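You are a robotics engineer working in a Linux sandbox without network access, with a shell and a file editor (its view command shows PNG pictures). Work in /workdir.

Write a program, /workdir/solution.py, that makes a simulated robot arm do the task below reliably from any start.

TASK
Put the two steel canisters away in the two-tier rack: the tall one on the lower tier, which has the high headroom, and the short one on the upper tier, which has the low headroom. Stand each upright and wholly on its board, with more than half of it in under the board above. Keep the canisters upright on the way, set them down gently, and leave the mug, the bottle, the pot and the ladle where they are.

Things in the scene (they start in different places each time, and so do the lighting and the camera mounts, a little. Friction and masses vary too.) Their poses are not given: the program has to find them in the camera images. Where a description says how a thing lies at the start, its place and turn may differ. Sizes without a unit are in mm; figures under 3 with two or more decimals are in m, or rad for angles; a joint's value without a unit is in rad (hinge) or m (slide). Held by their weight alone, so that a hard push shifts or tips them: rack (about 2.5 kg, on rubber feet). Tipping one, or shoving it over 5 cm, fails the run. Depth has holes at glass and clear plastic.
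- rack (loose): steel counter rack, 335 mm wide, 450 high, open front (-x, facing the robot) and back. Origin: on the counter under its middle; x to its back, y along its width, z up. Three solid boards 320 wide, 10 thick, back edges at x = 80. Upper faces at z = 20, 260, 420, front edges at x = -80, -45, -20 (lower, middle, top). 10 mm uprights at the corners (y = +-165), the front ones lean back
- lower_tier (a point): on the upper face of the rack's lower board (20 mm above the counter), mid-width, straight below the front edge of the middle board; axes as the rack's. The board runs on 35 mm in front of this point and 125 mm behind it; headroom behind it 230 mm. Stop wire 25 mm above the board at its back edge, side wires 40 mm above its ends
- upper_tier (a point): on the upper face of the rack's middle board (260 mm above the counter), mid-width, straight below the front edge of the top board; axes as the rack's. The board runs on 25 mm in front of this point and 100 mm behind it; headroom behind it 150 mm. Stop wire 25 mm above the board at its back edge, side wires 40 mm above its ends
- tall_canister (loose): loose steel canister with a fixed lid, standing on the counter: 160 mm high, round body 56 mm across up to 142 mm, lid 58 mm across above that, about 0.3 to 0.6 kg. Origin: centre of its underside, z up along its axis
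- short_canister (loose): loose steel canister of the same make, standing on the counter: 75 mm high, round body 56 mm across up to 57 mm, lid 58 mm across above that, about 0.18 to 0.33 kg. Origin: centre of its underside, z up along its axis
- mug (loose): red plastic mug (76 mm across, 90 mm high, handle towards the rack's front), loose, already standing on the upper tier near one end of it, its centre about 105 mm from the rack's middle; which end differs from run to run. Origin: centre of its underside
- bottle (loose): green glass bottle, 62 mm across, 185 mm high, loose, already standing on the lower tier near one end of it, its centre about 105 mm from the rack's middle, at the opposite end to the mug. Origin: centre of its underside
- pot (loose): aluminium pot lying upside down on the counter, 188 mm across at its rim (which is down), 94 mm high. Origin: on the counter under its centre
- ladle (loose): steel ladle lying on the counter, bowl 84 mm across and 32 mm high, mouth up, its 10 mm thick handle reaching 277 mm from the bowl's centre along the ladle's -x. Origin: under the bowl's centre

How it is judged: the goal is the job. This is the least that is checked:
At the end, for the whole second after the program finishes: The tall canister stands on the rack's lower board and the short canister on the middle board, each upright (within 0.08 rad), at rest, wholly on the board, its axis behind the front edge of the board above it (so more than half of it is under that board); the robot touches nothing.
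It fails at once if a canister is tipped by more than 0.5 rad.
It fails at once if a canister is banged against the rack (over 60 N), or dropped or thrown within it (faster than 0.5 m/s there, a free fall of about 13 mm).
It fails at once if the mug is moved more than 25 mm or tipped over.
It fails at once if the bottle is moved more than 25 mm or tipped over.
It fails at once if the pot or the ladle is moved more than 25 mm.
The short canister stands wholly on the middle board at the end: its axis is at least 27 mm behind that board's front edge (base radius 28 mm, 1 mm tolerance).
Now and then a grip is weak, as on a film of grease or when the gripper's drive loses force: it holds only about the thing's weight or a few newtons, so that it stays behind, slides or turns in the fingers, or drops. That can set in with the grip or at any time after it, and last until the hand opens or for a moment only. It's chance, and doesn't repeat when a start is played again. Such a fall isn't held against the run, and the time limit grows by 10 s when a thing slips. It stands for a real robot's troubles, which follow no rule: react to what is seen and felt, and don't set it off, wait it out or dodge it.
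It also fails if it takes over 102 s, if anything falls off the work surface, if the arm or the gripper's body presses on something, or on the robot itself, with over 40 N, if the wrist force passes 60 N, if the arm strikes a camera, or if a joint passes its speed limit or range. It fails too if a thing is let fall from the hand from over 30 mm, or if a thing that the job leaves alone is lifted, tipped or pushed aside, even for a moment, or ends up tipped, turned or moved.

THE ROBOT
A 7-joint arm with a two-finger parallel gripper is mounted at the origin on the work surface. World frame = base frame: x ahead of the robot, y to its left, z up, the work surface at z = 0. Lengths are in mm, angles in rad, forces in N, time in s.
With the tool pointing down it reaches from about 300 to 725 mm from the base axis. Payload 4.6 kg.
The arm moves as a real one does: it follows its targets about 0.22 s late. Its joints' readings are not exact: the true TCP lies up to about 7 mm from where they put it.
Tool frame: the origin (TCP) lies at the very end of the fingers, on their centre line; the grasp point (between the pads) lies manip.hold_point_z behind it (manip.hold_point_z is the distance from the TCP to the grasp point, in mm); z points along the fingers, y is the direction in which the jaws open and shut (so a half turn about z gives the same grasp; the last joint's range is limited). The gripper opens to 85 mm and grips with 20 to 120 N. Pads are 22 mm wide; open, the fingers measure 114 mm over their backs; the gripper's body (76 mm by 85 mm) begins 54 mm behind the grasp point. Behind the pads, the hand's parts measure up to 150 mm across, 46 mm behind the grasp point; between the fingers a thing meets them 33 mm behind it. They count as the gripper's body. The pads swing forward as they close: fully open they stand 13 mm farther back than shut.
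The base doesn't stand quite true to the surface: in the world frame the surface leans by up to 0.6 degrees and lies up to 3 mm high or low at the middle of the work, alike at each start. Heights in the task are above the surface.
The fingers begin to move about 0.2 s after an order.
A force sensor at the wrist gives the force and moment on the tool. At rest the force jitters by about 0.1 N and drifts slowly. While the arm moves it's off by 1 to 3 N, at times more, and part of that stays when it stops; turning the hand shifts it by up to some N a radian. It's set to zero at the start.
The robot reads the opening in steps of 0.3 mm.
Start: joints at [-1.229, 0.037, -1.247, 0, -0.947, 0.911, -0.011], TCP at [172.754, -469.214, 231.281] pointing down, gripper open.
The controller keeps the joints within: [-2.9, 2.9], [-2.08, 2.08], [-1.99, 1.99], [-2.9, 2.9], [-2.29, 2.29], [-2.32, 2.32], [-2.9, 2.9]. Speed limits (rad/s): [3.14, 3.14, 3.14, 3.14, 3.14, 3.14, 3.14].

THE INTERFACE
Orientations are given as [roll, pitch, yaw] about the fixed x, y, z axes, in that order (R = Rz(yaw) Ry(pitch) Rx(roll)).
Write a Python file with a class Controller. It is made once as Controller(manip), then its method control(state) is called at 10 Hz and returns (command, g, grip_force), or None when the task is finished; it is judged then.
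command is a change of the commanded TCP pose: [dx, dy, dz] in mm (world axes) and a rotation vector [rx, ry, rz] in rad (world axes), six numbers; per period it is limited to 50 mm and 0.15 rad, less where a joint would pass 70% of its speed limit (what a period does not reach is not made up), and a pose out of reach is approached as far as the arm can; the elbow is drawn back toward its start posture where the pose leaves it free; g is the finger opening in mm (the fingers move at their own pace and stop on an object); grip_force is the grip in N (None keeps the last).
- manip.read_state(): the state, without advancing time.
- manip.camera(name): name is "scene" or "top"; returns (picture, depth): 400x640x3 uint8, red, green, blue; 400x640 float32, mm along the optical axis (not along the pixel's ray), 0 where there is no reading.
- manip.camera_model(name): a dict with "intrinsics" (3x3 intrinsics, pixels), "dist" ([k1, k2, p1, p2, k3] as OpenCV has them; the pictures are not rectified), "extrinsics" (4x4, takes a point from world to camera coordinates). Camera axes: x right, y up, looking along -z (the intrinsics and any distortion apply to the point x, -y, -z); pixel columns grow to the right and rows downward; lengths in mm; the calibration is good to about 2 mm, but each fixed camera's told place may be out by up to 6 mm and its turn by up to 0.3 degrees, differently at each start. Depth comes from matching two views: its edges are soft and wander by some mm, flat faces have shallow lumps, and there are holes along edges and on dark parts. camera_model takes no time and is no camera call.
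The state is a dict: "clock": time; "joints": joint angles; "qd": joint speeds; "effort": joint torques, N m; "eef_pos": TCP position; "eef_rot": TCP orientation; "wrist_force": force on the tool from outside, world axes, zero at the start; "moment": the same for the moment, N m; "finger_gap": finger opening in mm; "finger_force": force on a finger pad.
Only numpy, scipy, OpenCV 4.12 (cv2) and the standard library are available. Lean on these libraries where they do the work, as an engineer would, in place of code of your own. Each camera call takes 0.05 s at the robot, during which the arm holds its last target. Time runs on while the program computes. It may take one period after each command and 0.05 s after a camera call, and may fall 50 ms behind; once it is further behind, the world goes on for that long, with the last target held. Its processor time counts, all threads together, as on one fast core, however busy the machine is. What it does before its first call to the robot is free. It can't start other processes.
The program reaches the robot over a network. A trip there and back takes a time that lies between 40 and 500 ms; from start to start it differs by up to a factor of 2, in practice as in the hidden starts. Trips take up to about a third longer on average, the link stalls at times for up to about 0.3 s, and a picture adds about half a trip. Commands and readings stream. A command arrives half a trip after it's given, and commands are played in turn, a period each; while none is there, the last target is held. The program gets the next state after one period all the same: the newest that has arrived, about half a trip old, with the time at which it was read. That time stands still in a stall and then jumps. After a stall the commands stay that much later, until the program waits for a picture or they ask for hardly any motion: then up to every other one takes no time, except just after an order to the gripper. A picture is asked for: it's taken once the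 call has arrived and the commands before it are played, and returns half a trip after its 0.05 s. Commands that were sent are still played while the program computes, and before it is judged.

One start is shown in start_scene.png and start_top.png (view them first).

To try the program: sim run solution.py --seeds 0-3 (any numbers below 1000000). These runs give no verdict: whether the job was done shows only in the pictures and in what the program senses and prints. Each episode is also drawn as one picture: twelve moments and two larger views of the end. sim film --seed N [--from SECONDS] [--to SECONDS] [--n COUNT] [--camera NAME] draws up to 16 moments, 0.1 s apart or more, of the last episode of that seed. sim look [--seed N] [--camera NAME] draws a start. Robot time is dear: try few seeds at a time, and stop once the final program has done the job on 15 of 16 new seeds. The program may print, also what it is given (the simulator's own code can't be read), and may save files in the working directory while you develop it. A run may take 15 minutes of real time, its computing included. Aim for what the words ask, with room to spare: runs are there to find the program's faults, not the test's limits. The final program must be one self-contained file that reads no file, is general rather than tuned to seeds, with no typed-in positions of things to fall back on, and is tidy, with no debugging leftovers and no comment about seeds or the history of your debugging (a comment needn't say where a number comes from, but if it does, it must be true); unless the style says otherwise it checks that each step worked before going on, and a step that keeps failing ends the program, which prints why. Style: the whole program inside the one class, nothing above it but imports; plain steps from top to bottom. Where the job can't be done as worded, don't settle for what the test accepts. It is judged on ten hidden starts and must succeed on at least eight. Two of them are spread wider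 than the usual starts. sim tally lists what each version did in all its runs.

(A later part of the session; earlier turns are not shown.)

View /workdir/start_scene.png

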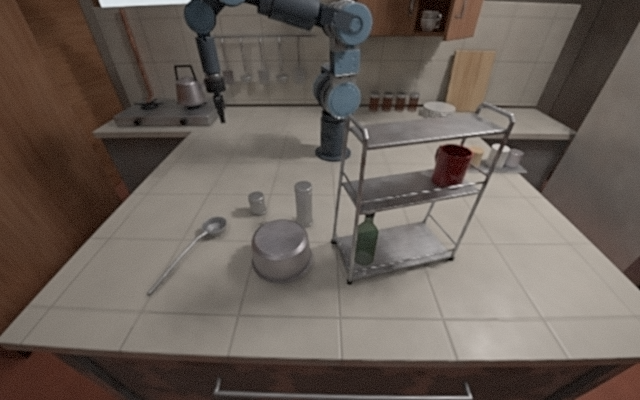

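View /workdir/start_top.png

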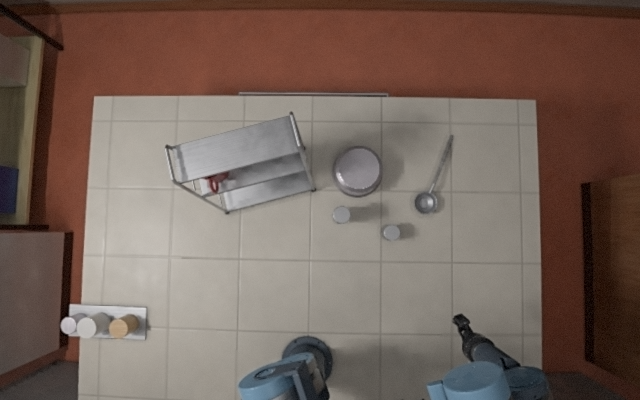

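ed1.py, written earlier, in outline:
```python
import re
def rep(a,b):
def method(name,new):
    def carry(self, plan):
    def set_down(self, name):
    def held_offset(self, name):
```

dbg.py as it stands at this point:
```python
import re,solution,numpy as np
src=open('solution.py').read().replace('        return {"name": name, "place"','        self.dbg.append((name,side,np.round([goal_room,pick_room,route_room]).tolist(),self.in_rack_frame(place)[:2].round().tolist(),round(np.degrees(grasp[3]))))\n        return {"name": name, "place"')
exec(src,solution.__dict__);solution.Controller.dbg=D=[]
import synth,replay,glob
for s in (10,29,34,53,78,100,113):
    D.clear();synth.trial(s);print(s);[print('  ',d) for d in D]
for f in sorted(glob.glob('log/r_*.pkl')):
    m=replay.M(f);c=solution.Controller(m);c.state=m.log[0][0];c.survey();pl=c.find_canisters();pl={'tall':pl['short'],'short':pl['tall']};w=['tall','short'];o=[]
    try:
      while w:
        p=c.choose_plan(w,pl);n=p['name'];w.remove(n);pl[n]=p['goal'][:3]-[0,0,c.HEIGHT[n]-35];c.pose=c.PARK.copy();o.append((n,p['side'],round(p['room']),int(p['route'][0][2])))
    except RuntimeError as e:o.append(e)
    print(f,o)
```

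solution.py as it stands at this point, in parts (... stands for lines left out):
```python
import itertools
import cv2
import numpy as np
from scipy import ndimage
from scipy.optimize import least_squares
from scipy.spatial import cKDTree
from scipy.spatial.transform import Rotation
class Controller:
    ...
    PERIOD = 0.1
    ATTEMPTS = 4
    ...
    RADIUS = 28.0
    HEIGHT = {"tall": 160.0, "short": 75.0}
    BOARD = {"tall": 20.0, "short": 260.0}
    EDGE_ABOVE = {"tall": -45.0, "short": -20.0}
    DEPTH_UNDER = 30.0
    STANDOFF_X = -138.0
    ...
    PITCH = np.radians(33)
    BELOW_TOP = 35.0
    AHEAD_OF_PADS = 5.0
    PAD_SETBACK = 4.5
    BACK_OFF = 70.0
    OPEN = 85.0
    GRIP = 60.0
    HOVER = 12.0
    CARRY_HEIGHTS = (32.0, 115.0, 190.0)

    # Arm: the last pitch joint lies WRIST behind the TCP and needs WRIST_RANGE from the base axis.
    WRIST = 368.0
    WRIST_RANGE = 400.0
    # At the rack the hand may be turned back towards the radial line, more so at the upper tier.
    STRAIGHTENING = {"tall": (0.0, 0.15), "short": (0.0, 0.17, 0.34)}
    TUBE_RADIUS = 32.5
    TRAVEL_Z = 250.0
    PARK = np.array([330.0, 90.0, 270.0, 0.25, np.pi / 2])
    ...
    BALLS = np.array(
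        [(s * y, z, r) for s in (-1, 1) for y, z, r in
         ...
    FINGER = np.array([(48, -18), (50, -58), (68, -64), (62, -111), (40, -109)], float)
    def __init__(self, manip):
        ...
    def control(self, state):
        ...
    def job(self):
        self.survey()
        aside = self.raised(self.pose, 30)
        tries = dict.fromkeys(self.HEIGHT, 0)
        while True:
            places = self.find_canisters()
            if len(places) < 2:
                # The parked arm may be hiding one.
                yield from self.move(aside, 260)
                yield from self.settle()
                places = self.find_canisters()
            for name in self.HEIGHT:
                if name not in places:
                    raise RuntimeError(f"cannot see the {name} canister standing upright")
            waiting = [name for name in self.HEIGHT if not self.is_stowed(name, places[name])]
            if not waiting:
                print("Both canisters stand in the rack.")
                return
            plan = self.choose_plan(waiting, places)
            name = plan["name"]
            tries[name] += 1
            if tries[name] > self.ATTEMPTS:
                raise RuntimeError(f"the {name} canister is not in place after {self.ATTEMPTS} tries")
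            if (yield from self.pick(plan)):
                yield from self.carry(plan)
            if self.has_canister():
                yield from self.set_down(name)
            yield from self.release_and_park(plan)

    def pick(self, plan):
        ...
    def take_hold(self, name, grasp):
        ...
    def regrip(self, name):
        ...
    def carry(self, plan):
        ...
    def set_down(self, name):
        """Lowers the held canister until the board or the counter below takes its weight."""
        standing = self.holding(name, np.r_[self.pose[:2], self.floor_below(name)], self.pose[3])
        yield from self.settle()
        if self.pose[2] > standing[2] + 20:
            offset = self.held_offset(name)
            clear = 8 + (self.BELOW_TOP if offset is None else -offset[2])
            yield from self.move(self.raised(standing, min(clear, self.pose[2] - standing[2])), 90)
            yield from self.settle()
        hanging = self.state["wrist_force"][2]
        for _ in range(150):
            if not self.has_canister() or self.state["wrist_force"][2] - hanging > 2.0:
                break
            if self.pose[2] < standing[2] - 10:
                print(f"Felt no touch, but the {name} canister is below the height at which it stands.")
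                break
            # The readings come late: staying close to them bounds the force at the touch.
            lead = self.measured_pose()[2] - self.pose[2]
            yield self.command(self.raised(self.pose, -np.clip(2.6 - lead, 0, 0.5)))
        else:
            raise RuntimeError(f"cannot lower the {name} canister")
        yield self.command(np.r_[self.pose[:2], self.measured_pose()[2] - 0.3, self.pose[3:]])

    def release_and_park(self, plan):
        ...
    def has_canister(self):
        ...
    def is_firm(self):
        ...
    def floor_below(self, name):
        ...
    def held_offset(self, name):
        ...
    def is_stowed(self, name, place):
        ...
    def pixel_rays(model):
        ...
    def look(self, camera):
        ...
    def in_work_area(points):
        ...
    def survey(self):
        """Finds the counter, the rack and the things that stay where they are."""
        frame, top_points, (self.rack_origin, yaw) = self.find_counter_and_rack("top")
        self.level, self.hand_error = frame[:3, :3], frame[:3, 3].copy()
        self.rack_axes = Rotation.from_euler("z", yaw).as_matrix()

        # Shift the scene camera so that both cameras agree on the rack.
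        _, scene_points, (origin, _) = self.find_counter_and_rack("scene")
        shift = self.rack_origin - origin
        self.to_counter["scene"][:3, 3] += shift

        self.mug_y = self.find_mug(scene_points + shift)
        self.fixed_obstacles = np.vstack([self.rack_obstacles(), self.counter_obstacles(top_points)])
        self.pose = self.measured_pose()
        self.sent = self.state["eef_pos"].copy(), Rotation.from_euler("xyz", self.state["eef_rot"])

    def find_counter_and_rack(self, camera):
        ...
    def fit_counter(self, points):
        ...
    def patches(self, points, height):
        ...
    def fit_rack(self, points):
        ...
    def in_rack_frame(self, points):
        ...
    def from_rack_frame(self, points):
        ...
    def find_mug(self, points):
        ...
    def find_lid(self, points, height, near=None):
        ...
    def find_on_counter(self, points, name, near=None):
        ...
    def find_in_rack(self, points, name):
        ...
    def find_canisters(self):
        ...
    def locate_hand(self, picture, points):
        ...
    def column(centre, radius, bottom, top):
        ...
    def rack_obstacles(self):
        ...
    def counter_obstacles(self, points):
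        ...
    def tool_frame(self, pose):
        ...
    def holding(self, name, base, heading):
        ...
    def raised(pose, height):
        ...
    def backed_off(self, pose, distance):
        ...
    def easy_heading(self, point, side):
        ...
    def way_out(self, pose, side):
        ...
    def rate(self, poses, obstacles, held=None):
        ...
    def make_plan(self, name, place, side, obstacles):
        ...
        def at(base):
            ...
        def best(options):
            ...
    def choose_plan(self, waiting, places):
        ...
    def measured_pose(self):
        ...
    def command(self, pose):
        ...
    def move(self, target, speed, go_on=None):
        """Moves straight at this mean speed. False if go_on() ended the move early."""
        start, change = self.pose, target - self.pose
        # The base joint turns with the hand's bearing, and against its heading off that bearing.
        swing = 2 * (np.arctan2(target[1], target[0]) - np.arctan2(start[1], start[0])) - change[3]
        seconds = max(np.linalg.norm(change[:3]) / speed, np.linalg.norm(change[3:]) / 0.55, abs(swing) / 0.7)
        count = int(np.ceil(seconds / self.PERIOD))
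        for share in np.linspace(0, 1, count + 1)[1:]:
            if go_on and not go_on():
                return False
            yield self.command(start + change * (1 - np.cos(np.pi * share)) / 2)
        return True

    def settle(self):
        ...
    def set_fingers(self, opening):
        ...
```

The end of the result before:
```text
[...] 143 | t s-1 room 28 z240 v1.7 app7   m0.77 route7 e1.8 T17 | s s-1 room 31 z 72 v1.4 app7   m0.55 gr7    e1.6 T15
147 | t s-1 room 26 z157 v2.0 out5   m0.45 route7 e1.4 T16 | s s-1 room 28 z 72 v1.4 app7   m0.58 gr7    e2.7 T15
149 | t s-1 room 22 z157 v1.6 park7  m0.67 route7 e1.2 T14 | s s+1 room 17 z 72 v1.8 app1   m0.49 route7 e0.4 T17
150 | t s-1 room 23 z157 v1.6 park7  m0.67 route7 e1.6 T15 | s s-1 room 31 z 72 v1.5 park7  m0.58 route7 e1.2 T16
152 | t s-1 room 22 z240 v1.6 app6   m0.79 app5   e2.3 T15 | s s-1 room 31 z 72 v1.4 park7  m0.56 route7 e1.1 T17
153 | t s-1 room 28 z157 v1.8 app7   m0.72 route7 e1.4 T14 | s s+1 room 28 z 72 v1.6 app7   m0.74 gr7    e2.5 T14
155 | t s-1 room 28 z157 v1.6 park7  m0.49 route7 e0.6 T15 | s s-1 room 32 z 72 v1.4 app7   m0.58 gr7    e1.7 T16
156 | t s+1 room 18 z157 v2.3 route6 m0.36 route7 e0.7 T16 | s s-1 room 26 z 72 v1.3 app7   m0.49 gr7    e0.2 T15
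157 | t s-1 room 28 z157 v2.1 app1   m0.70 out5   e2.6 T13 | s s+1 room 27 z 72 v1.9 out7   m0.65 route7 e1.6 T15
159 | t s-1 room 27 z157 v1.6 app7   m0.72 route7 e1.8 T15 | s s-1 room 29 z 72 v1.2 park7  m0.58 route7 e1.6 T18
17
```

```bash
cd /workdir; cat > ed6.py <<'E'
from ed1 import *
import ed1
rep('''        seconds = max(np.linalg.norm(change[:3]) / speed, np.linalg.norm(change[3:]) / 0.55, abs(swing) / 0.7)
''','''        turn_rate = min(0.55, speed / 350)
        seconds = max(np.linalg.norm(change[:3]) / speed, np.linalg.norm(change[3:]) / turn_rate, abs(swing) / 0.7)
''')
open('solution.py','w').write(ed1.s)
E
python3 ed6.py; cat solution.py devtail.py > dev.py
cat > fault.py <<'E'
_D=Controller
class Controller(_D):
    n=0;fired=0;name=None
    def carry(s,p):
        s.name=p['name'];s.n=0;return (yield from _D.carry(s,p))
    def control(s,st):
        mode,who=MODE
        act=s.phase=='carry' and s.name==who
        s.n+=act
        if act and not s.fired:
            if (mode in('weak','drop') and s.n==16) or (mode=='rack' and s.in_rack_frame(s.pose[:3])[0]>s.EDGE_ABOVE[who]+(-12 if who=='tall' else 10)): s.fired=1;s.P('FAULT',mode)
        if s.fired==1 and mode=='weak':
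            st=dict(st,finger_force=20.)
            if s.opening>0:s.fired=99
        c=_D.control(s,st)
        if mode!='weak' and 0<s.fired<99 and c:
            s.fired+=1
            if s.opening>0:s.fired=99
            else: c=(c[0] ,80.,c[2])
        return c
E
i=0; for m in "'weak','tall'" "'drop','short'" "'rack','tall'" "'weak','short'"; do i=$((i+1)); (cat dev.py; echo "MODE=($m)"; cat fault.py) > f$i.py; done
for i in 1 2 3 4; do sim run f$i.py --seeds $((16+i)); done
```

```text
seed 17: ran (70.39 s, 1.03 s of it while the program computed)
  peaks (forces smoothed over 0.04 s; joint_speed as a share of its limit): {'wrist_N': 18.92, 'joint_speed': 0.51}
  printed:
    1.2 found(rack) [-203. -286.    0.] [-338. -344.    0.] mug 105.0
    1.2 plan tall -1 room 26.63 hd -1.1 y 30.0 z 157.0 3 cpu 0.56
    6.5 hand True [-8.6   1.51 -4.38] [ -8.6    1.51 -13.96]
    11.4 held [-1.38 -1.35 -1.75] gap 54.2 63.42 [ 0.46 -1.   -6.25]
    12.9 FAULT weak
    The tall canister is not held firmly.
    14.3 held [ 1.14 -3.21 -1.11] gap 54.2 63.46 [ 0.05 -1.31 -6.21]
    18.6 touch -0.37 [-0.34  0.49  2.04]
    23.4 held [ 0.5  -2.87 -1.16] gap 54.47 63.39 [ 0.   -0.99 -5.87]
    25.8 held [ 2.44 -2.71 -2.49] gap 54.2 63.53 [ 0.09 -1.   -6.03]
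    32.2 touch 23.01 [-1.35 -0.9   0.34]
    38.7 found(rack) [-11.  35.  20.] [-336. -344.    0.] mug 105.0
    38.7 plan short -1 room 28.26 hd -1.58 y -60.0 z 72.0 3 cpu 0.43
    45.0 hand True [-1.   -0.45  0.71] [ -9.61   1.07 -13.25]
    49.9 held [-1.44  0.83 -0.13] gap 54.2 63.19 [ 0.58 -0.91 -3.  ]
    55.7 held [ 5.09 -2.84 -4.19] gap 54.2 63.15 [ 0.25 -0.86 -3.03]
    62.4 touch 266.22 [-1.4  -1.13  2.74]
    68.9 found(rack) [-12.  34.  20.] [ 14. -55. 260.] mug 105.0
    Both canisters stand in the rack.
    /workdir/log/r_642_205.pkl
    qmax [1.23 0.74 1.98 1.15 1.55 0.91 2.3 ]
      WEAK from 13.0 down 20.0 54.2
      WEAK from 20.7 down 0.0 84.9
seed 17 drawn, picture: /workdir/pics/film_29_17.png
1 run
seed 18: ran (85.47 s, 1.49 s of it while the program computed)
  peaks (forces smoothed over 0.04 s; joint_speed as a share of its limit): {'wrist_N': 14.93, 'joint_speed': 0.56}
  printed:
    1.6 found(rack) [-193. -272.    0.] [-273. -569.    0.] mug 105.0
    1.6 plan tall -1 room 28.07 hd -1.09 y 45.0 z 157.0 3 cpu 0.5
    7.6 hand True [ -0.6   -1.02 -13.73] [-0.6  -1.02 -9.23]
    12.7 held [-0.93 -2.22 -0.88] gap 54.47 63.42 [ 0.71 -1.96 -4.78]
    16.8 held [ 3.47 -2.49 -0.25] gap 54.47 63.42 [ 2.11 -1.91 -4.64]
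    23.0 touch 22.22 [ 0.93 -1.8   2.79]
    29.5 found(rack) [-8. 50. 20.] [-274. -570.    0.] mug 105.0
    29.5 plan short -1 room 30.78 hd -1.5 y -60.0 z 72.0 4 cpu 0.55
    36.0 hand True [-2.86 -2.06 -4.49] [ -3.46  -3.09 -13.72]
    41.2 held [ 0.07 -0.39 -1.3 ] gap 54.2 63.09 [ 0.49 -1.57 -3.09]
    42.6 FAULT drop
    The short canister is not held firmly.
    44.9 held None gap 80.1 0.0 [ 0.74 -1.94 -0.12]
    45.2 touch 31.95 [ 0.69 -2.03 -0.15]
    The short canister slipped on the way.
    53.1 found(rack) [-8. 51. 20.] [-274. -418.    0.] mug 105.0
    53.1 plan short -1 room 30.78 hd -1.52 y -60.0 z 72.0 3 cpu 0.51
    59.7 hand True [ 0.93  1.48 -0.36] [ -2.53  -1.61 -14.08]
    65.0 held [-1.43 -0.98  0.04] gap 54.2 63.22 [ 0.19 -1.46 -2.6 ]
    71.6 held [ 6.7  -2.05 -0.16] gap 54.2 63.11 [ 1.36 -2.26 -2.73]
    77.5 touch 264.6 [ 1.01 -2.34  2.62]
    83.9 found(rack) [-8. 50. 20.] [ 16. -53. 260.] mug 105.0
    Both canisters stand in the rack.
    /workdir/log/r_620_263.pkl
    qmax [1.34 0.8  1.98 1.17 1.56 0.91 2.3 ]
      WEAK from 43.4 down 0.0 59.0
seed 18 drawn, picture: /workdir/pics/film_30_18.png
1 run
seed 19: ran (78.99 s, 1.32 s of it while the program computed)
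  peaks (forces smoothed over 0.04 s; joint_speed as a share of its limit): {'wrist_N': 9.68, 'joint_speed': 0.55}
  printed:
    1.4 found(rack) [-189. -489.    0.] [-115. -310.    0.] mug 105.0
    1.4 plan tall -1 room 27.81 hd -1.16 y 30.0 z 157.0 4 cpu 0.51
    6.0 hand True [ 2.8   1.09 -9.  ] [  2.8    1.09 -11.61]
    10.9 held [-2.66 -0.38 -1.32] gap 54.2 64.11 [-0.2 -0.1 -5.5]
    16.5 held [ 2.6  -5.46 -0.72] gap 54.2 64.1 [-0.64 -0.09 -5.37]
    17.6 FAULT rack
    24.4 found(rack) [-36.  37.  20.] [-117. -311.    0.] mug 105.0
    24.4 plan tall -1 room 27.81 hd 0.04 y 30.0 z 157.0 3 cpu 0.35
    29.0 hand True [1.25 0.05 1.93] [ 4.05  1.14 -9.68]
    35.8 held [-3.1  -2.52 -0.24] gap 54.47 64.42 [-0.43  0.3  -5.16]
    42.2 touch 20.55 [-1.61 -0.24  0.2 ]
    48.6 found(rack) [-11.  34.  20.] [-115. -310.    0.] mug 105.0
    48.6 plan short -1 room 30.18 hd -0.86 y -60.0 z 72.0 4 cpu 0.45
    54.1 hand True [-1.76 -1.02 -2.43] [  2.28   0.12 -12.11]
    58.8 held [-1.82 -0.84 -0.48] gap 54.2 64.51 [ 0.02 -0.11 -3.1 ]
    64.7 held [ 2.69 -3.56 -2.65] gap 54.2 64.42 [-0.47  0.08 -3.26]
    70.9 touch 264.59 [-0.99 -0.21  1.67]
    77.5 found(rack) [-11.  33.  20.] [ 15. -55. 260.] mug 105.0
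    Both canisters stand in the rack.
    /workdir/log/r_645_233.pkl
    qmax [1.26 0.67 1.99 1.2  1.61 0.91 2.21]
seed 19 drawn, picture: /workdir/pics/film_31_19.png
1 run
seed 20: ran (70.12 s, 1.27 s of it while the program computed)
  peaks (forces smoothed over 0.04 s; joint_speed as a share of its limit): {'wrist_N': 17.83, 'joint_speed': 0.54}
  printed:
    1.3 found(rack) [-150. -293.    0.] [-262. -553.    0.] mug 105.0
    1.3 plan tall -1 room 22.44 hd -1.1 y 15.0 z 157.0 4 cpu 0.54
    6.9 hand True [-3.21 -9.17 -2.47] [ -3.21  -9.17 -11.26]
    11.5 held [ 0.79 -1.01 -0.61] gap 54.2 63.35 [-0.37 -0.43 -7.07]
    15.7 held [ 7.11 -4.35 -1.03] gap 54.2 63.27 [-1.75 -1.62 -6.97]
    21.2 touch 23.64 [-4.02 -2.02  3.41]
    27.4 found(rack) [-15.  20.  20.] [-263. -553.    0.] mug 105.0
    27.4 plan short 1 room 18.92 hd 0.03 y -0.0 z 72.0 4 cpu 0.6
    32.7 hand True [5.05 5.14 2.49] [ 1.84 -4.03 -8.77]
    37.4 held [ 1.2   3.5  -1.48] gap 54.2 63.68 [-2.5  -2.98 -5.85]
    38.9 FAULT weak
    The short canister is not held firmly.
    40.3 held [-0.31  5.83 -1.02] gap 54.2 63.65 [-2.11 -4.75 -5.62]
    44.5 touch -0.01 [-3.46 -6.01  4.73]
    49.4 held [-1.37  4.14 -1.04] gap 54.47 63.44 [-2.2  -4.66 -5.96]
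    56.2 held [-3.92 -4.18 -3.3 ] gap 54.47 63.44 [ 0.03 -6.49 -5.84]
    62.0 touch 267.05 [-2.09 -5.99 -0.88]
    68.6 found(rack) [-15.  19.  20.] [ 11.   6. 260.] mug 105.0
    Both canisters stand in the rack.
    /workdir/log/r_558_241.pkl
    qmax [1.64 0.77 1.98 1.12 1.53 0.91 2.37]
      WEAK from 39.0 down 20.0 54.2
      WEAK from 46.7 down 0.0 84.9
seed 20 drawn, picture: /workdir/pics/film_32_20.png
1 run
```

```bash
cd /workdir; cat > ed7.py <<'E'
from ed1 import *
import ed1
rep("HOVER = 12.0\n    CARRY_HEIGHTS = (32.0,","HOVER = 14.0\n    CARRY_HEIGHTS = (34.0,")
rep("standing[2] + 20:","standing[2] + self.HOVER + 10:")
rep("- hanging > 2.0:","- hanging > 3.5:")
rep('''                print("Both canisters stand in the rack.")
''','''                for name, place in places.items():
                    depth = self.in_rack_frame(place)[0] - self.EDGE_ABOVE[name]
                    print(f"The {name} canister stands with its axis {depth:.0f} mm in under the board above.")
''')
rep('''        self.rack_axes = Rotation''','''        self.rack_axes = Rotation''')
open('solution.py','w').write(ed1.s)
E
python3 ed7.py; cat solution.py; awk 'length>115' solution.py
cat > diff.py <<'E'
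import pickle,glob,os,cv2,numpy as np
ims=[]
for f in sorted(glob.glob('log/r_*.pkl'),key=os.path.getmtime)[-12:]:
    _,p,_=pickle.load(open(f,'rb'));s=[x[1][0] for x in p if x[0]=='scene']
    a,b=[cv2.GaussianBlur(cv2.cvtColor(i,cv2.COLOR_RGB2GRAY),(0,0),.7) for i in(s[0],s[-1])]
    ims.append(cv2.resize(np.dstack([b,b,a])[70:330,130:590],None,fx=1.3,fy=1.3))
cv2.imwrite('d.png',np.vstack([np.hstack(ims[i:i+3]) for i in range(0,12,3)]))
E
python3 diff.py
```

View /workdir/d.png

```text
import itertools

import cv2
import numpy as np
from scipy import ndimage
from scipy.optimize import least_squares
from scipy.spatial import cKDTree
from scipy.spatial.transform import Rotation


class Controller:
    """Stands the tall canister on the rack's lower board and the short one on its middle board.

    Each canister is taken from the side, just under its lid, with the hand pitched down and
    turned off the radial line so that the long wrist stays clear of the arm's base.

    Positions are in the counter frame: the top camera's world, levelled so that the counter is
    z = 0. A hand pose is [x, y, z, heading, pitch], where x, y, z is the spot between the pads
    that a held canister's axis passes through. Lengths are in mm, angles in rad.
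    Steps that move the robot are generators that yield one command per period.
    """

    PERIOD = 0.1
    ATTEMPTS = 4

    # Canisters and rack; x values are in the rack's frame.
    RADIUS = 28.0
    HEIGHT = {"tall": 160.0, "short": 75.0}
    BOARD = {"tall": 20.0, "short": 260.0}
    EDGE_ABOVE = {"tall": -45.0, "short": -20.0}
    DEPTH_UNDER = 30.0
    STANDOFF_X = -138.0

    # Grasp.
    PITCH = np.radians(33)
    BELOW_TOP = 35.0
    AHEAD_OF_PADS = 5.0
    PAD_SETBACK = 4.5
    BACK_OFF = 70.0
    OPEN = 85.0
    GRIP = 60.0
    HOVER = 14.0
    CARRY_HEIGHTS = (34.0, 115.0, 190.0)

    # Arm: the last pitch joint lies WRIST behind the TCP and needs WRIST_RANGE from the base axis.
    WRIST = 368.0
    WRIST_RANGE = 400.0
    # At the rack the hand may be turned back towards the radial line, more so at the upper tier.
    STRAIGHTENING = {"tall": (0.0, 0.15), "short": (0.0, 0.17, 0.34)}
    TUBE_RADIUS = 32.5
    TRAVEL_Z = 250.0
    PARK = np.array([330.0, 90.0, 270.0, 0.25, np.pi / 2])

    # The open hand and the wrist as balls: tool y, tool z, radius.
    BALLS = np.array(
        [(s * y, z, r) for s in (-1, 1) for y, z, r in
         [(46, -16, 11), (47, -32, 12), (52, -50, 14), (61, -66, 15), (60, -88, 15), (58, -110, 15)]]
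        + [(0, -112, 42), (0, -150, 43), (0, -190, 37), (0, -230, 37), (0, -270, 37), (0, -310, 45),
           (0, -368, 75), (0, -480, 130)], float)
    # Centre line of an open finger and its linkage: tool y, tool z.
    FINGER = np.array([(48, -18), (50, -58), (68, -64), (62, -111), (40, -109)], float)

    def __init__(self, manip):
        self.manip = manip
        self.tip_ahead = manip.hold_point_z + self.PAD_SETBACK
        self.models = {name: manip.camera_model(name) for name in ("top", "scene")}
        self.rays = {name: self.pixel_rays(model) for name, model in self.models.items()}
        self.to_counter = {name: np.linalg.inv(model["extrinsics"]) for name, model in self.models.items()}
        self.opening = self.OPEN
        self.steps = self.job()

    def control(self, state):
        self.state = state
        try:
            return next(self.steps, None)
        except RuntimeError as reason:
            print(f"Stopped at {self.state['clock']:.1f} s: {reason}")
            return None

    # ------------------------------------------------------------------ the job

    def job(self):
        self.survey()
        aside = self.raised(self.pose, 30)
        tries = dict.fromkeys(self.HEIGHT, 0)
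        while True:
            places = self.find_canisters()
            if len(places) < 2:
                # The parked arm may be hiding one.
                yield from self.move(aside, 260)
                yield from self.settle()
                places = self.find_canisters()
            for name in self.HEIGHT:
                if name not in places:
                    raise RuntimeError(f"cannot see the {name} canister standing upright")
            waiting = [name for name in self.HEIGHT if not self.is_stowed(name, places[name])]
            if not waiting:
                for name, place in places.items():
                    depth = self.in_rack_frame(place)[0] - self.EDGE_ABOVE[name]
                    print(f"The {name} canister stands with its axis {depth:.0f} mm in under the board above.")
                return
            plan = self.choose_plan(waiting, places)
            name = plan["name"]
            tries[name] += 1
            if tries[name] > self.ATTEMPTS:
                raise RuntimeError(f"the {name} canister is not in place after {self.ATTEMPTS} tries")
            if (yield from self.pick(plan)):
                yield from self.carry(plan)
            if self.has_canister():
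                yield from self.set_down(name)
            yield from self.release_and_park(plan)

    def pick(self, plan):
        """Approaches the canister and takes hold of it. True if it came along."""
        name, place = plan["name"], plan["place"]
        for pose in plan["approach"]:
            yield from self.move(pose, 260)
        yield from self.settle()

        # See hand and canister in one picture, so that the camera's and the arm's errors cancel.
        for _ in range(3):
            picture, points = self.look("top")
            if self.locate_hand(picture, points):
                break
        else:
            raise RuntimeError("cannot see the hand")
        seen = self.find_on_counter(points, name, near=place)
        if seen is not None:
            place = (place + seen) / 2
        grasp = self.holding(name, place, plan["heading"])
        yield from self.move(self.backed_off(grasp, 0.8 * self.BACK_OFF), 60)
        return (yield from self.take_hold(name, grasp)) or (yield from self.regrip(name))

    def take_hold(self, name, grasp):
        """Closes the fingers at this pose and lifts a little. True if the canister hangs firmly."""
        yield from self.move(grasp, 60)
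        yield from self.settle()
        yield from self.set_fingers(0.0)
        if not self.has_canister():
            return False
        yield from self.move(self.raised(grasp, 2 * self.HOVER), 50)
        yield from self.settle()
        if self.floor_below(name) > 0:
            # The board above hides the lid; it is checked once it is out in front of the rack.
            return self.is_firm()
        offset = self.held_offset(name)
        return offset is not None and np.linalg.norm(offset) < 10 and self.is_firm()

    def regrip(self, name):
        """Stands a poorly held canister on the counter and grips it anew. True if that worked."""
        print(f"The {name} canister is not held firmly.")
        if not self.has_canister():
            return False
        yield from self.set_down(name)
        yield from self.set_fingers(self.OPEN)
        place = self.find_on_counter(self.look("top")[1], name, near=self.pose)
        if place is None:
            return False
        return (yield from self.take_hold(name, self.holding(name, place, self.pose[3])))

    def carry(self, plan):
        """Brings the canister to just above its place on the board, or stops where it slips."""
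        name = plan["name"]
        low = self.HEIGHT[name] - self.BELOW_TOP + self.CARRY_HEIGHTS[0] + 1
        for pose in plan["route"]:
            # Just above the counter a weak grip is renewed; higher up the nearest rest is the board.
            can_rest = plan["place"][2] == 0 and max(self.pose[2], pose[2]) < low
            arrived = yield from self.move(pose, 130, self.is_firm if can_rest else self.has_canister)
            if not arrived and can_rest and (yield from self.regrip(name)):
                yield from self.move(np.r_[self.pose[:2], pose[2], self.pose[3:]], 60)
                arrived = yield from self.move(pose, 130, self.has_canister)
            if not arrived:
                print(f"The {name} canister slipped on the way.")
                return
        yield from self.settle()

        # From here on steer the canister itself, as seen next to the rack.
        offset = self.held_offset(name)
        if offset is None:
            print(f"The {name} canister is no longer in the hand as it should be.")
            return
        correction = np.r_[-offset, 0, 0]
        yield from self.move(plan["route"][-1] + correction, 60)
        if not (yield from self.move(self.raised(plan["goal"], self.HOVER) + correction, 80, self.has_canister)):
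            print(f"The {name} canister slipped out at the rack.")

    def set_down(self, name):
        """Lowers the held canister until the board or the counter below takes its weight."""
        standing = self.holding(name, np.r_[self.pose[:2], self.floor_below(name)], self.pose[3])
        yield from self.settle()
        if self.pose[2] > standing[2] + self.HOVER + 10:
            offset = self.held_offset(name)
            clear = 8 + (self.BELOW_TOP if offset is None else -offset[2])
            yield from self.move(self.raised(standing, min(clear, self.pose[2] - standing[2])), 90)
            yield from self.settle()
        hanging = self.state["wrist_force"][2]
        for _ in range(150):
            if not self.has_canister() or self.state["wrist_force"][2] - hanging > 3.5:
                break
            if self.pose[2] < standing[2] - 10:
                print(f"Felt no touch, but the {name} canister is below the height at which it stands.")
                break
            # The readings come late: staying close to them bounds the force at the touch.
            lead = self.measured_pose()[2] - self.pose[2]
            yield self.command(self.raised(self.pose, -np.clip(2.6 - lead, 0, 0.5)))
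        else:
            raise RuntimeError(f"cannot lower the {name} canister")
        yield self.command(np.r_[self.pose[:2], self.measured_pose()[2] - 0.3, self.pose[3:]])

    def release_and_park(self, plan):
        yield from self.set_fingers(self.OPEN)
        for pose in self.way_out(self.pose, plan["side"]):
            yield from self.move(pose, 160)
        yield from self.move(self.PARK, 260)
        yield from self.settle()

    def has_canister(self):
        return abs(self.state["finger_gap"] - 2 * self.RADIUS) < 6

    def is_firm(self):
        return self.has_canister() and self.state["finger_force"] > 0.7 * self.GRIP

    def floor_below(self, name):
        """The height of what the hand is over: the canister's board or the counter."""
        x, y, _ = self.in_rack_frame(self.pose[:3])
        return self.BOARD[name] if x > -80 and abs(y) < 160 else 0.0

    def held_offset(self, name):
        """Where the held canister's lid is seen, relative to where it should be; None if it is not there."""
        expected = self.pose[:3] + [0, 0, self.BELOW_TOP]
        for _ in range(2):
            _, points = self.look("top")
            if not self.has_canister():
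                break
            for sunk in (0, 10, 20, 30, 40):
                lid = self.find_lid(points, expected[2] - sunk, near=expected)
                if lid is not None:
                    return lid - expected
        return None

    def is_stowed(self, name, place):
        x, y, z = self.in_rack_frame(place)
        return abs(z - self.BOARD[name]) < 5 and self.EDGE_ABOVE[name] + 12 < x < 50 and abs(y) < 125

    # ------------------------------------------------------------------ seeing

    @staticmethod
    def pixel_rays(model):
        """For each pixel, the point in camera axes at unit depth."""
        pixels = np.dstack(np.meshgrid(np.arange(640.0), np.arange(400.0)))
        flat = cv2.undistortPoints(pixels.reshape(-1, 1, 2), model["intrinsics"], model["dist"])
        x, y = flat.reshape(400, 640, 2).transpose(2, 0, 1)
        return np.dstack([x, -y, -np.ones_like(x)])

    def look(self, camera):
        """A picture and its points in the counter frame (NaN where there is no depth)."""
        picture, depth = self.manip.camera(camera)
        self.state = self.manip.read_state()
        frame = self.to_counter[camera]
        points = self.rays[camera] * np.where(depth > 0, depth, np.nan)[..., None]
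        return picture, points @ frame[:3, :3].T + frame[:3, 3]

    @staticmethod
    def in_work_area(points):
        return (points[..., 0] > 180) & (points[..., 0] < 900) & (np.abs(points[..., 1]) < 600)

    def survey(self):
        """Finds the counter, the rack and the things that stay where they are."""
        frame, top_points, (self.rack_origin, yaw) = self.find_counter_and_rack("top")
        self.level, self.hand_error = frame[:3, :3], frame[:3, 3].copy()
        self.rack_axes = Rotation.from_euler("z", yaw).as_matrix()

        # Shift the scene camera so that both cameras agree on the rack.
        _, scene_points, (origin, _) = self.find_counter_and_rack("scene")
        shift = self.rack_origin - origin
        self.to_counter["scene"][:3, 3] += shift

        self.mug_y = self.find_mug(scene_points + shift)
        self.fixed_obstacles = np.vstack([self.rack_obstacles(), self.counter_obstacles(top_points)])
        self.pose = self.measured_pose()
        self.sent = self.state["eef_pos"].copy(), Rotation.from_euler("xyz", self.state["eef_rot"])

    def find_counter_and_rack(self, camera):
        """Levels this camera's frame; returns that transform, the levelled points and the rack."""
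        for _ in range(3):
            _, points = self.look(camera)
            frame = self.fit_counter(points)
            points = points @ frame[:3, :3].T + frame[:3, 3]
            rack = self.fit_rack(points)
            if rack is not None:
                self.to_counter[camera] = frame @ self.to_counter[camera]
                return frame, points, rack
        raise RuntimeError(f"cannot find the rack with the {camera} camera")

    def fit_counter(self, points):
        """The rigid transform that puts the counter at z = 0."""
        flat = points[self.in_work_area(points) & (np.abs(points[..., 2]) < 25)][::5]
        if len(flat) < 500:
            raise RuntimeError("cannot see the counter")
        for _ in range(3):
            terms = np.c_[flat[:, :2], np.ones(len(flat))]
            plane = np.linalg.lstsq(terms, flat[:, 2], rcond=None)[0]
            flat = flat[np.abs(terms @ plane - flat[:, 2]) < 7]
        frame = np.eye(4)
        frame[:3, :3] = Rotation.from_rotvec([-plane[1], plane[0], 0]).as_matrix()
        frame[2, 3] = -plane[2]
        return frame

    def patches(self, points, height):
        """The level patches at about this height, each as an array of points."""
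        mask = self.in_work_area(points) & (np.abs(points[..., 2] - height) < 9)
        closed = cv2.morphologyEx(mask.astype(np.uint8), cv2.MORPH_CLOSE, np.ones((3, 3), np.uint8))
        labels, _ = ndimage.label(cv2.morphologyEx(closed, cv2.MORPH_OPEN, np.ones((5, 5), np.uint8)))
        return [points[box][(labels[box] == i) & mask[box]]
                for i, box in enumerate(ndimage.find_objects(labels), 1)]

    def fit_rack(self, points):
        """The rack's origin and yaw, from its 320 x 100 top board, centred at x = 30; or None."""
        for patch in sorted(self.patches(points, 420), key=len, reverse=True):
            centre, size, angle = cv2.minAreaRect(patch[:, :2].astype(np.float32))
< truncated lines 321-390 >
...     if place is not None:
                    places[name] = place
        return places

    def locate_hand(self, picture, points):
        """Corrects the hand's position in the counter frame from a top view. True if it was seen."""
        pose = self.measured_pose()
        tcp, axes = self.tool_frame(pose)

        # The round wrist tube gives the position across the tool.
        local = ((points - tcp) @ axes).reshape(-1, 3)
        x, y, z = local.T
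        tube = local[(np.abs(z + 240) < 35) & (x > 0) & (x < 55) & (np.abs(y) < 50), :2]
        if len(tube) < 60:
            return False
        across = least_squares(lambda c: np.linalg.norm(tube - c, axis=1) - self.TUBE_RADIUS, [0.0, 0.0],
                               loss="cauchy", f_scale=1.5).x

        # The dark fingers, resampled in their own plane at 1 mm per pixel, give the rest.
        ys, zs = np.meshgrid(np.arange(-110.0, 111), np.arange(-150.0, 21))
        plane = tcp + np.dstack([np.full_like(ys, across[0]), ys, zs]) @ axes.T
        to_camera, model = np.linalg.inv(self.to_counter["top"]), self.models["top"]
        in_camera = (plane.reshape(-1, 3) @ to_camera[:3, :3].T + to_camera[:3, 3]) * [1, -1, -1]
        pixels, _ = cv2.projectPoints(in_camera, np.zeros(3), np.zeros(3), model["intrinsics"], model["dist"])
        grey = cv2.cvtColor(picture, cv2.COLOR_RGB2GRAY).astype(np.float32)
        seen = cv2.remap(grey, pixels.reshape(*ys.shape, 2).astype(np.float32), None, cv2.INTER_LINEAR)
        outline = np.ones(ys.shape, np.float32)
        for side in (-1, 1):
            for line in (self.FINGER, np.array([self.FINGER[1], (13, -102)])):
                cv2.polylines(outline, [np.int32(line * [side, 1] + [110, 150])], False, 0, 13)
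        outline[:55, 68:153] = 0
        scores = cv2.matchTemplate(seen, cv2.GaussianBlur(outline, (0, 0), 2)[22:-22, 22:-22],
                                   cv2.TM_CCOEFF_NORMED)
        _, score, _, (column, row) = cv2.minMaxLoc(scores)
        if score < 0.5:
            return False

        error = axes @ [across[0], column - 22, row - 22]
        self.hand_error += error
        self.pose[:3] += error
        return True

    # ------------------------------------------------------------------ planning

    @staticmethod
    def column(centre, radius, bottom, top):
        """Points on the wall and the top of an upright cylinder."""
        angles = np.arange(0, 2 * np.pi, 8 / radius)
        ring = np.c_[np.cos(angles), np.sin(angles)]
        layers = [(radius, z) for z in np.linspace(bottom, top, int((top - bottom) / 10) + 2)]
        layers += [(r, top) for r in np.arange(6, radius, 12)]
        return np.vstack([np.c_[centre[:2] + r * ring, np.full(len(ring), z)] for r, z in layers])

    def rack_obstacles(self):
        """Points on the rack's uprights, wires and board edges, and round the mug and the bottle."""
        rods = [[(-45, -160, 255), (-45, 160, 255)], [(-20, -160, 415), (-20, 160, 415)]]
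        for y in (-160, 160):
            rods += [[(-88, y, 0), (-20, y, 450)], [(80, y, 0), (80, y, 450)],
                     [(-78, y, 60), (80, y, 60)], [(-42, y, 300), (80, y, 300)]]
        parts = [np.linspace(start, end, 60) for start, end in rods]
        for x in (0, 30):
            parts.append(self.column(np.array([x, self.mug_y]), 42, 260, 350))
            parts.append(self.column(np.array([x - 15, -self.mug_y]), 36, 20, 205))
        parts.append(self.column(np.array([-45, self.mug_y]), 18, 275, 345))
        return self.from_rack_frame(np.vstack(parts))

    def counter_obstacles(self, points):
        """Points on whatever is on the counter besides the rack and the canisters."""
        x, y, z = self.in_rack_frame(points).transpose(2, 0, 1)
        known = (z > 120) | ((np.abs(x) < 90) & (np.abs(y) < 170))
        for name in self.HEIGHT:
            place = self.find_on_counter(points, name)
            if place is not None:
                known |= np.linalg.norm(points[..., :2] - place[:2], axis=2) < 32

        # Depth edges trail stray points: leave a rim round what is known, and drop specks.
        mask = self.in_work_area(points) & (z > 12) & ~ndimage.binary_dilation(known, iterations=3)
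        labels, _ = ndimage.label(mask, np.ones((3, 3)))
        things = points[mask & (np.bincount(labels.ravel())[labels] > 60)]
        return np.vstack([things * [1, 1, share] for share in (1, 0.66, 0.33)])

    def tool_frame(self, pose):
        """The TCP and the tool's axes for a hand pose, or for an array of them."""
        heading, pitch = pose[..., 3], pose[..., 4]
        angles = np.stack([np.full_like(pitch, np.pi), pitch - np.pi / 2, heading], axis=-1)
        axes = Rotation.from_euler("xyz", angles).as_matrix()
        forward = np.stack([np.cos(heading), np.sin(heading), np.zeros_like(heading)], axis=-1)
        return pose[..., :3] + self.tip_ahead * axes[..., 2] - self.AHEAD_OF_PADS * forward, axes

    def holding(self, name, base, heading):
        """The hand pose that holds this canister with its base here."""
        return np.r_[base[:2], base[2] + self.HEIGHT[name] - self.BELOW_TOP, heading, self.PITCH]

    @staticmethod
    def raised(pose, height):
        return pose + [0, 0, height, 0, 0]

    def backed_off(self, pose, distance):
        return pose - np.r_[distance * self.tool_frame(pose)[1][:, 2], 0, 0]

    def easy_heading(self, point, side):
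        """The most nearly radial heading, turned to this side, that the wrist has room for."""
        reach = np.hypot(point[0], point[1])
        wrist = (self.WRIST - self.tip_ahead) * np.cos(self.PITCH) + self.AHEAD_OF_PADS
        cosine = (reach ** 2 + wrist ** 2 - self.WRIST_RANGE ** 2) / (2 * reach * wrist)
        return np.arctan2(point[1], point[0]) + side * np.arccos(np.clip(cosine, 0, 0.93))

    def way_out(self, pose, side):
        """Poses that take the open hand off a canister, out of the rack and up."""
        poses = [self.backed_off(pose, self.BACK_OFF)]
        x, y, z = self.in_rack_frame(poses[0][:3])
        if x > self.STANDOFF_X and abs(y) < 160:
            front = self.from_rack_frame([self.STANDOFF_X, y, z])
            turn = self.easy_heading(front, side) - self.easy_heading(pose, side)
            poses.append(np.r_[front, pose[3] + turn, self.PITCH])
        if z < self.TRAVEL_Z:
            poses.append(self.raised(poses[-1], self.TRAVEL_Z - z))
        return poses

    def rate(self, poses, obstacles, held=None):
        """A path's cost and its least clearance, for the hand and the canister it holds."""
        path = np.vstack([np.linspace(a, b, int(np.linalg.norm((b - a) * [1, 1, 1, 200, 200]) / 15) + 2)
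                          for a, b in zip(poses, poses[1:])])
        tcp, axes = self.tool_frame(path)
        centres = tcp[:, None] + np.einsum("nij,bj->nbi", axes[..., 1:], self.BALLS[:, :2])
        room = (obstacles.query(centres, distance_upper_bound=180)[0] - self.BALLS[:, 2]).min(axis=1)
        cost = 0.1 * len(path)
        if held:
            wrist = tcp - self.WRIST * axes[..., 2]
            cost += 0.1 * np.sum(np.maximum(self.WRIST_RANGE - 30 - np.hypot(wrist[:, 0], wrist[:, 1]), 0))
            points = obstacles.data
            for i, (x, y, z) in enumerate(path[:, :3]):
                top = z + self.BELOW_TOP
                level = points[(points[:, 2] > top - self.HEIGHT[held] - 12) & (points[:, 2] < top + 12)]
                gap = np.hypot(level[:, 0] - x, level[:, 1] - y).min(initial=np.inf) - self.RADIUS
                room[i] = min(room[i], gap)
        return cost + np.sum(np.maximum(35 - room, 0) ** 3) / 1000, room.min()

    def make_plan(self, name, place, side, obstacles):
        """The best approach, route and spot on the board with the hand turned to this side."""
        board, goal_x = self.BOARD[name], self.EDGE_ABOVE[name] + self.DEPTH_UNDER

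        def at(base):
            return self.holding(name, base, self.easy_heading(base, side))

        def best(options):
            return min(options, key=lambda option: option[0])

        options = []
        offsets = np.arange(0, 61, 15) * np.sign(self.mug_y if name == "tall" else -self.mug_y)
        for y, unturn in itertools.product(offsets, self.STRAIGHTENING[name]):
            straighter = [0, 0, 0, -side * unturn, 0]
            goal = at(self.from_rack_frame([goal_x, y, board])) + straighter
            standoff = at(self.from_rack_frame([self.STANDOFF_X, y, board + self.HOVER])) + straighter
            cost_in, room_in = self.rate([standoff, self.raised(goal, self.HOVER)], obstacles, name)
            cost_out, room_out = self.rate([goal, *self.way_out(goal, side), self.PARK], obstacles)
            options.append((cost_in + cost_out + 60 * unturn, min(room_in, room_out), goal, standoff))
        goal_cost, goal_room, goal, standoff = best(options)

        options = []
        for turn in np.radians([0, 10, 20, 30, 40]):
            grasp = at(place) + [0, 0, 0, side * turn, 0]
            approach = self.way_out(grasp, side)[::-1]
            cost, room = self.rate([self.pose, *approach, grasp], obstacles)
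            too_far = abs(grasp[3] - np.arctan2(place[1], place[0])) > np.radians(92)
            options.append((cost + 3 * turn + 1e6 * too_far, room, grasp, approach))
        pick_cost, pick_room, grasp, approach = best(options)

        options = []
        detours = [(0, 0), *itertools.product((60, 110, 160), (0.15, 0.5))]
        for height, (swerve, share) in itertools.product(self.CARRY_HEIGHTS, detours):
            height = max(height, place[2] + self.HOVER)
            start = self.holding(name, np.r_[place[:2], height], grasp[3])
            end = at(np.r_[standoff[:2], height])
            middle = start[:2] + share * (end[:2] - start[:2])
            via = at(np.r_[middle * (1 - swerve / np.linalg.norm(middle)), height])
            route = [start, via, end, standoff] if swerve else [start, end, standoff]
            cost, room = self.rate([grasp, *route], obstacles, name)
            options.append((cost + height / 6, room, route))
        route_cost, route_room, route = best(options)

        return {"name": name, "place": place, "side": side, "heading": grasp[3], "approach": approach,
                "route": route, "goal": goal, "cost": goal_cost + pick_cost + route_cost,
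                "room": min(goal_room, pick_room, route_room)}

    def choose_plan(self, waiting, places):
        """Plans for the tall canister, which is in the hand's way, unless only the short one has room."""
        plans = []
        for name in waiting:
            others = [self.column(place, self.RADIUS + 1, place[2], place[2] + self.HEIGHT[other])
                      for other, place in places.items() if other != name]
            obstacles = cKDTree(np.vstack([self.fixed_obstacles, *others]))
            plans.append(min((self.make_plan(name, places[name], side, obstacles) for side in (1, -1)),
                             key=lambda plan: plan["cost"]))
            if plans[-1]["room"] > 12:
                break
        plan = max(plans, key=lambda plan: plan["room"])
        if plan["room"] < 2:
            raise RuntimeError(f"no clear way to move the {plan['name']} canister")
        return plan

    # ------------------------------------------------------------------ moving

    def measured_pose(self):
        """The hand pose that the arm reports."""
        axes = self.level @ Rotation.from_euler("xyz", self.state["eef_rot"]).as_matrix()
        heading = np.arctan2(axes[0, 1], -axes[1, 1])
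        pitch = np.arctan2(-axes[2, 2], axes[2, 0])
        pose = np.array([0, 0, 0, heading, pitch])
        pose[:3] = self.level @ self.state["eef_pos"] + self.hand_error - self.tool_frame(pose)[0]
        return pose

    def command(self, pose):
        """The command that takes the arm's target to this hand pose."""
        tcp, axes = self.tool_frame(pose)
        position, rotation = self.level.T @ (tcp - self.hand_error), Rotation.from_matrix(self.level.T @ axes)
        change = np.r_[position - self.sent[0], (rotation * self.sent[1].inv()).as_rotvec()]
        self.pose, self.sent = pose.copy(), (position, rotation)
        return change, self.opening, self.GRIP

    def move(self, target, speed, go_on=None):
        """Moves straight at this mean speed. False if go_on() ended the move early."""
        start, change = self.pose, target - self.pose
        # The base joint turns with the hand's bearing, and against its heading off that bearing.
        swing = 2 * (np.arctan2(target[1], target[0]) - np.arctan2(start[1], start[0])) - change[3]
        turn_rate = min(0.55, speed / 350)
        seconds = max(np.linalg.norm(change[:3]) / speed, np.linalg.norm(change[3:]) / turn_rate, abs(swing) / 0.7)
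        count = int(np.ceil(seconds / self.PERIOD))
        for share in np.linspace(0, 1, count + 1)[1:]:
            if go_on and not go_on():
                return False
            yield self.command(start + change * (1 - np.cos(np.pi * share)) / 2)
        return True

    def settle(self):
        """Waits until the hand has arrived, making up for any motion that the arm's controller dropped."""
        for _ in range(3):
            readings = {}
            for _ in range(40):
                yield self.command(self.pose)
                position, rotation = self.state["eef_pos"], Rotation.from_euler("xyz", self.state["eef_rot"])
                readings[self.state["clock"]] = position
                track = np.array(list(readings.values()))
                arrived = (np.linalg.norm(position - self.sent[0]) < 2
                           and (rotation * self.sent[1].inv()).magnitude() < 0.01)
                if arrived and len(track) > 1 and np.linalg.norm(track[-1] - track[-2]) < 0.5:
                    return
                if len(track) > 12 and np.ptp(track[-12:], axis=0).max() < 1:
                    break
            if np.linalg.norm(self.state["wrist_force"]) > 25:
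                raise RuntimeError("the hand is pressing on something")
            target, self.pose, self.sent = self.pose, self.measured_pose(), (position.copy(), rotation)
            yield from self.move(target, 80)
        raise RuntimeError("the arm does not reach its target")

    def set_fingers(self, opening):
        """Orders the fingers and waits until they are there, or have closed on something."""
        self.opening = opening
        readings = {self.state["clock"]: self.state["finger_gap"]}
        for _ in range(40):
            yield self.command(self.pose)
            readings[self.state["clock"]] = self.state["finger_gap"]
            gaps = list(readings.values())
            gripping = opening < gaps[-1] < gaps[0] - 10 and np.ptp(gaps[-3:]) < 0.7
            if gripping or abs(gaps[-1] - opening) < 3:
                return
        raise RuntimeError("the fingers do not follow their order")
```

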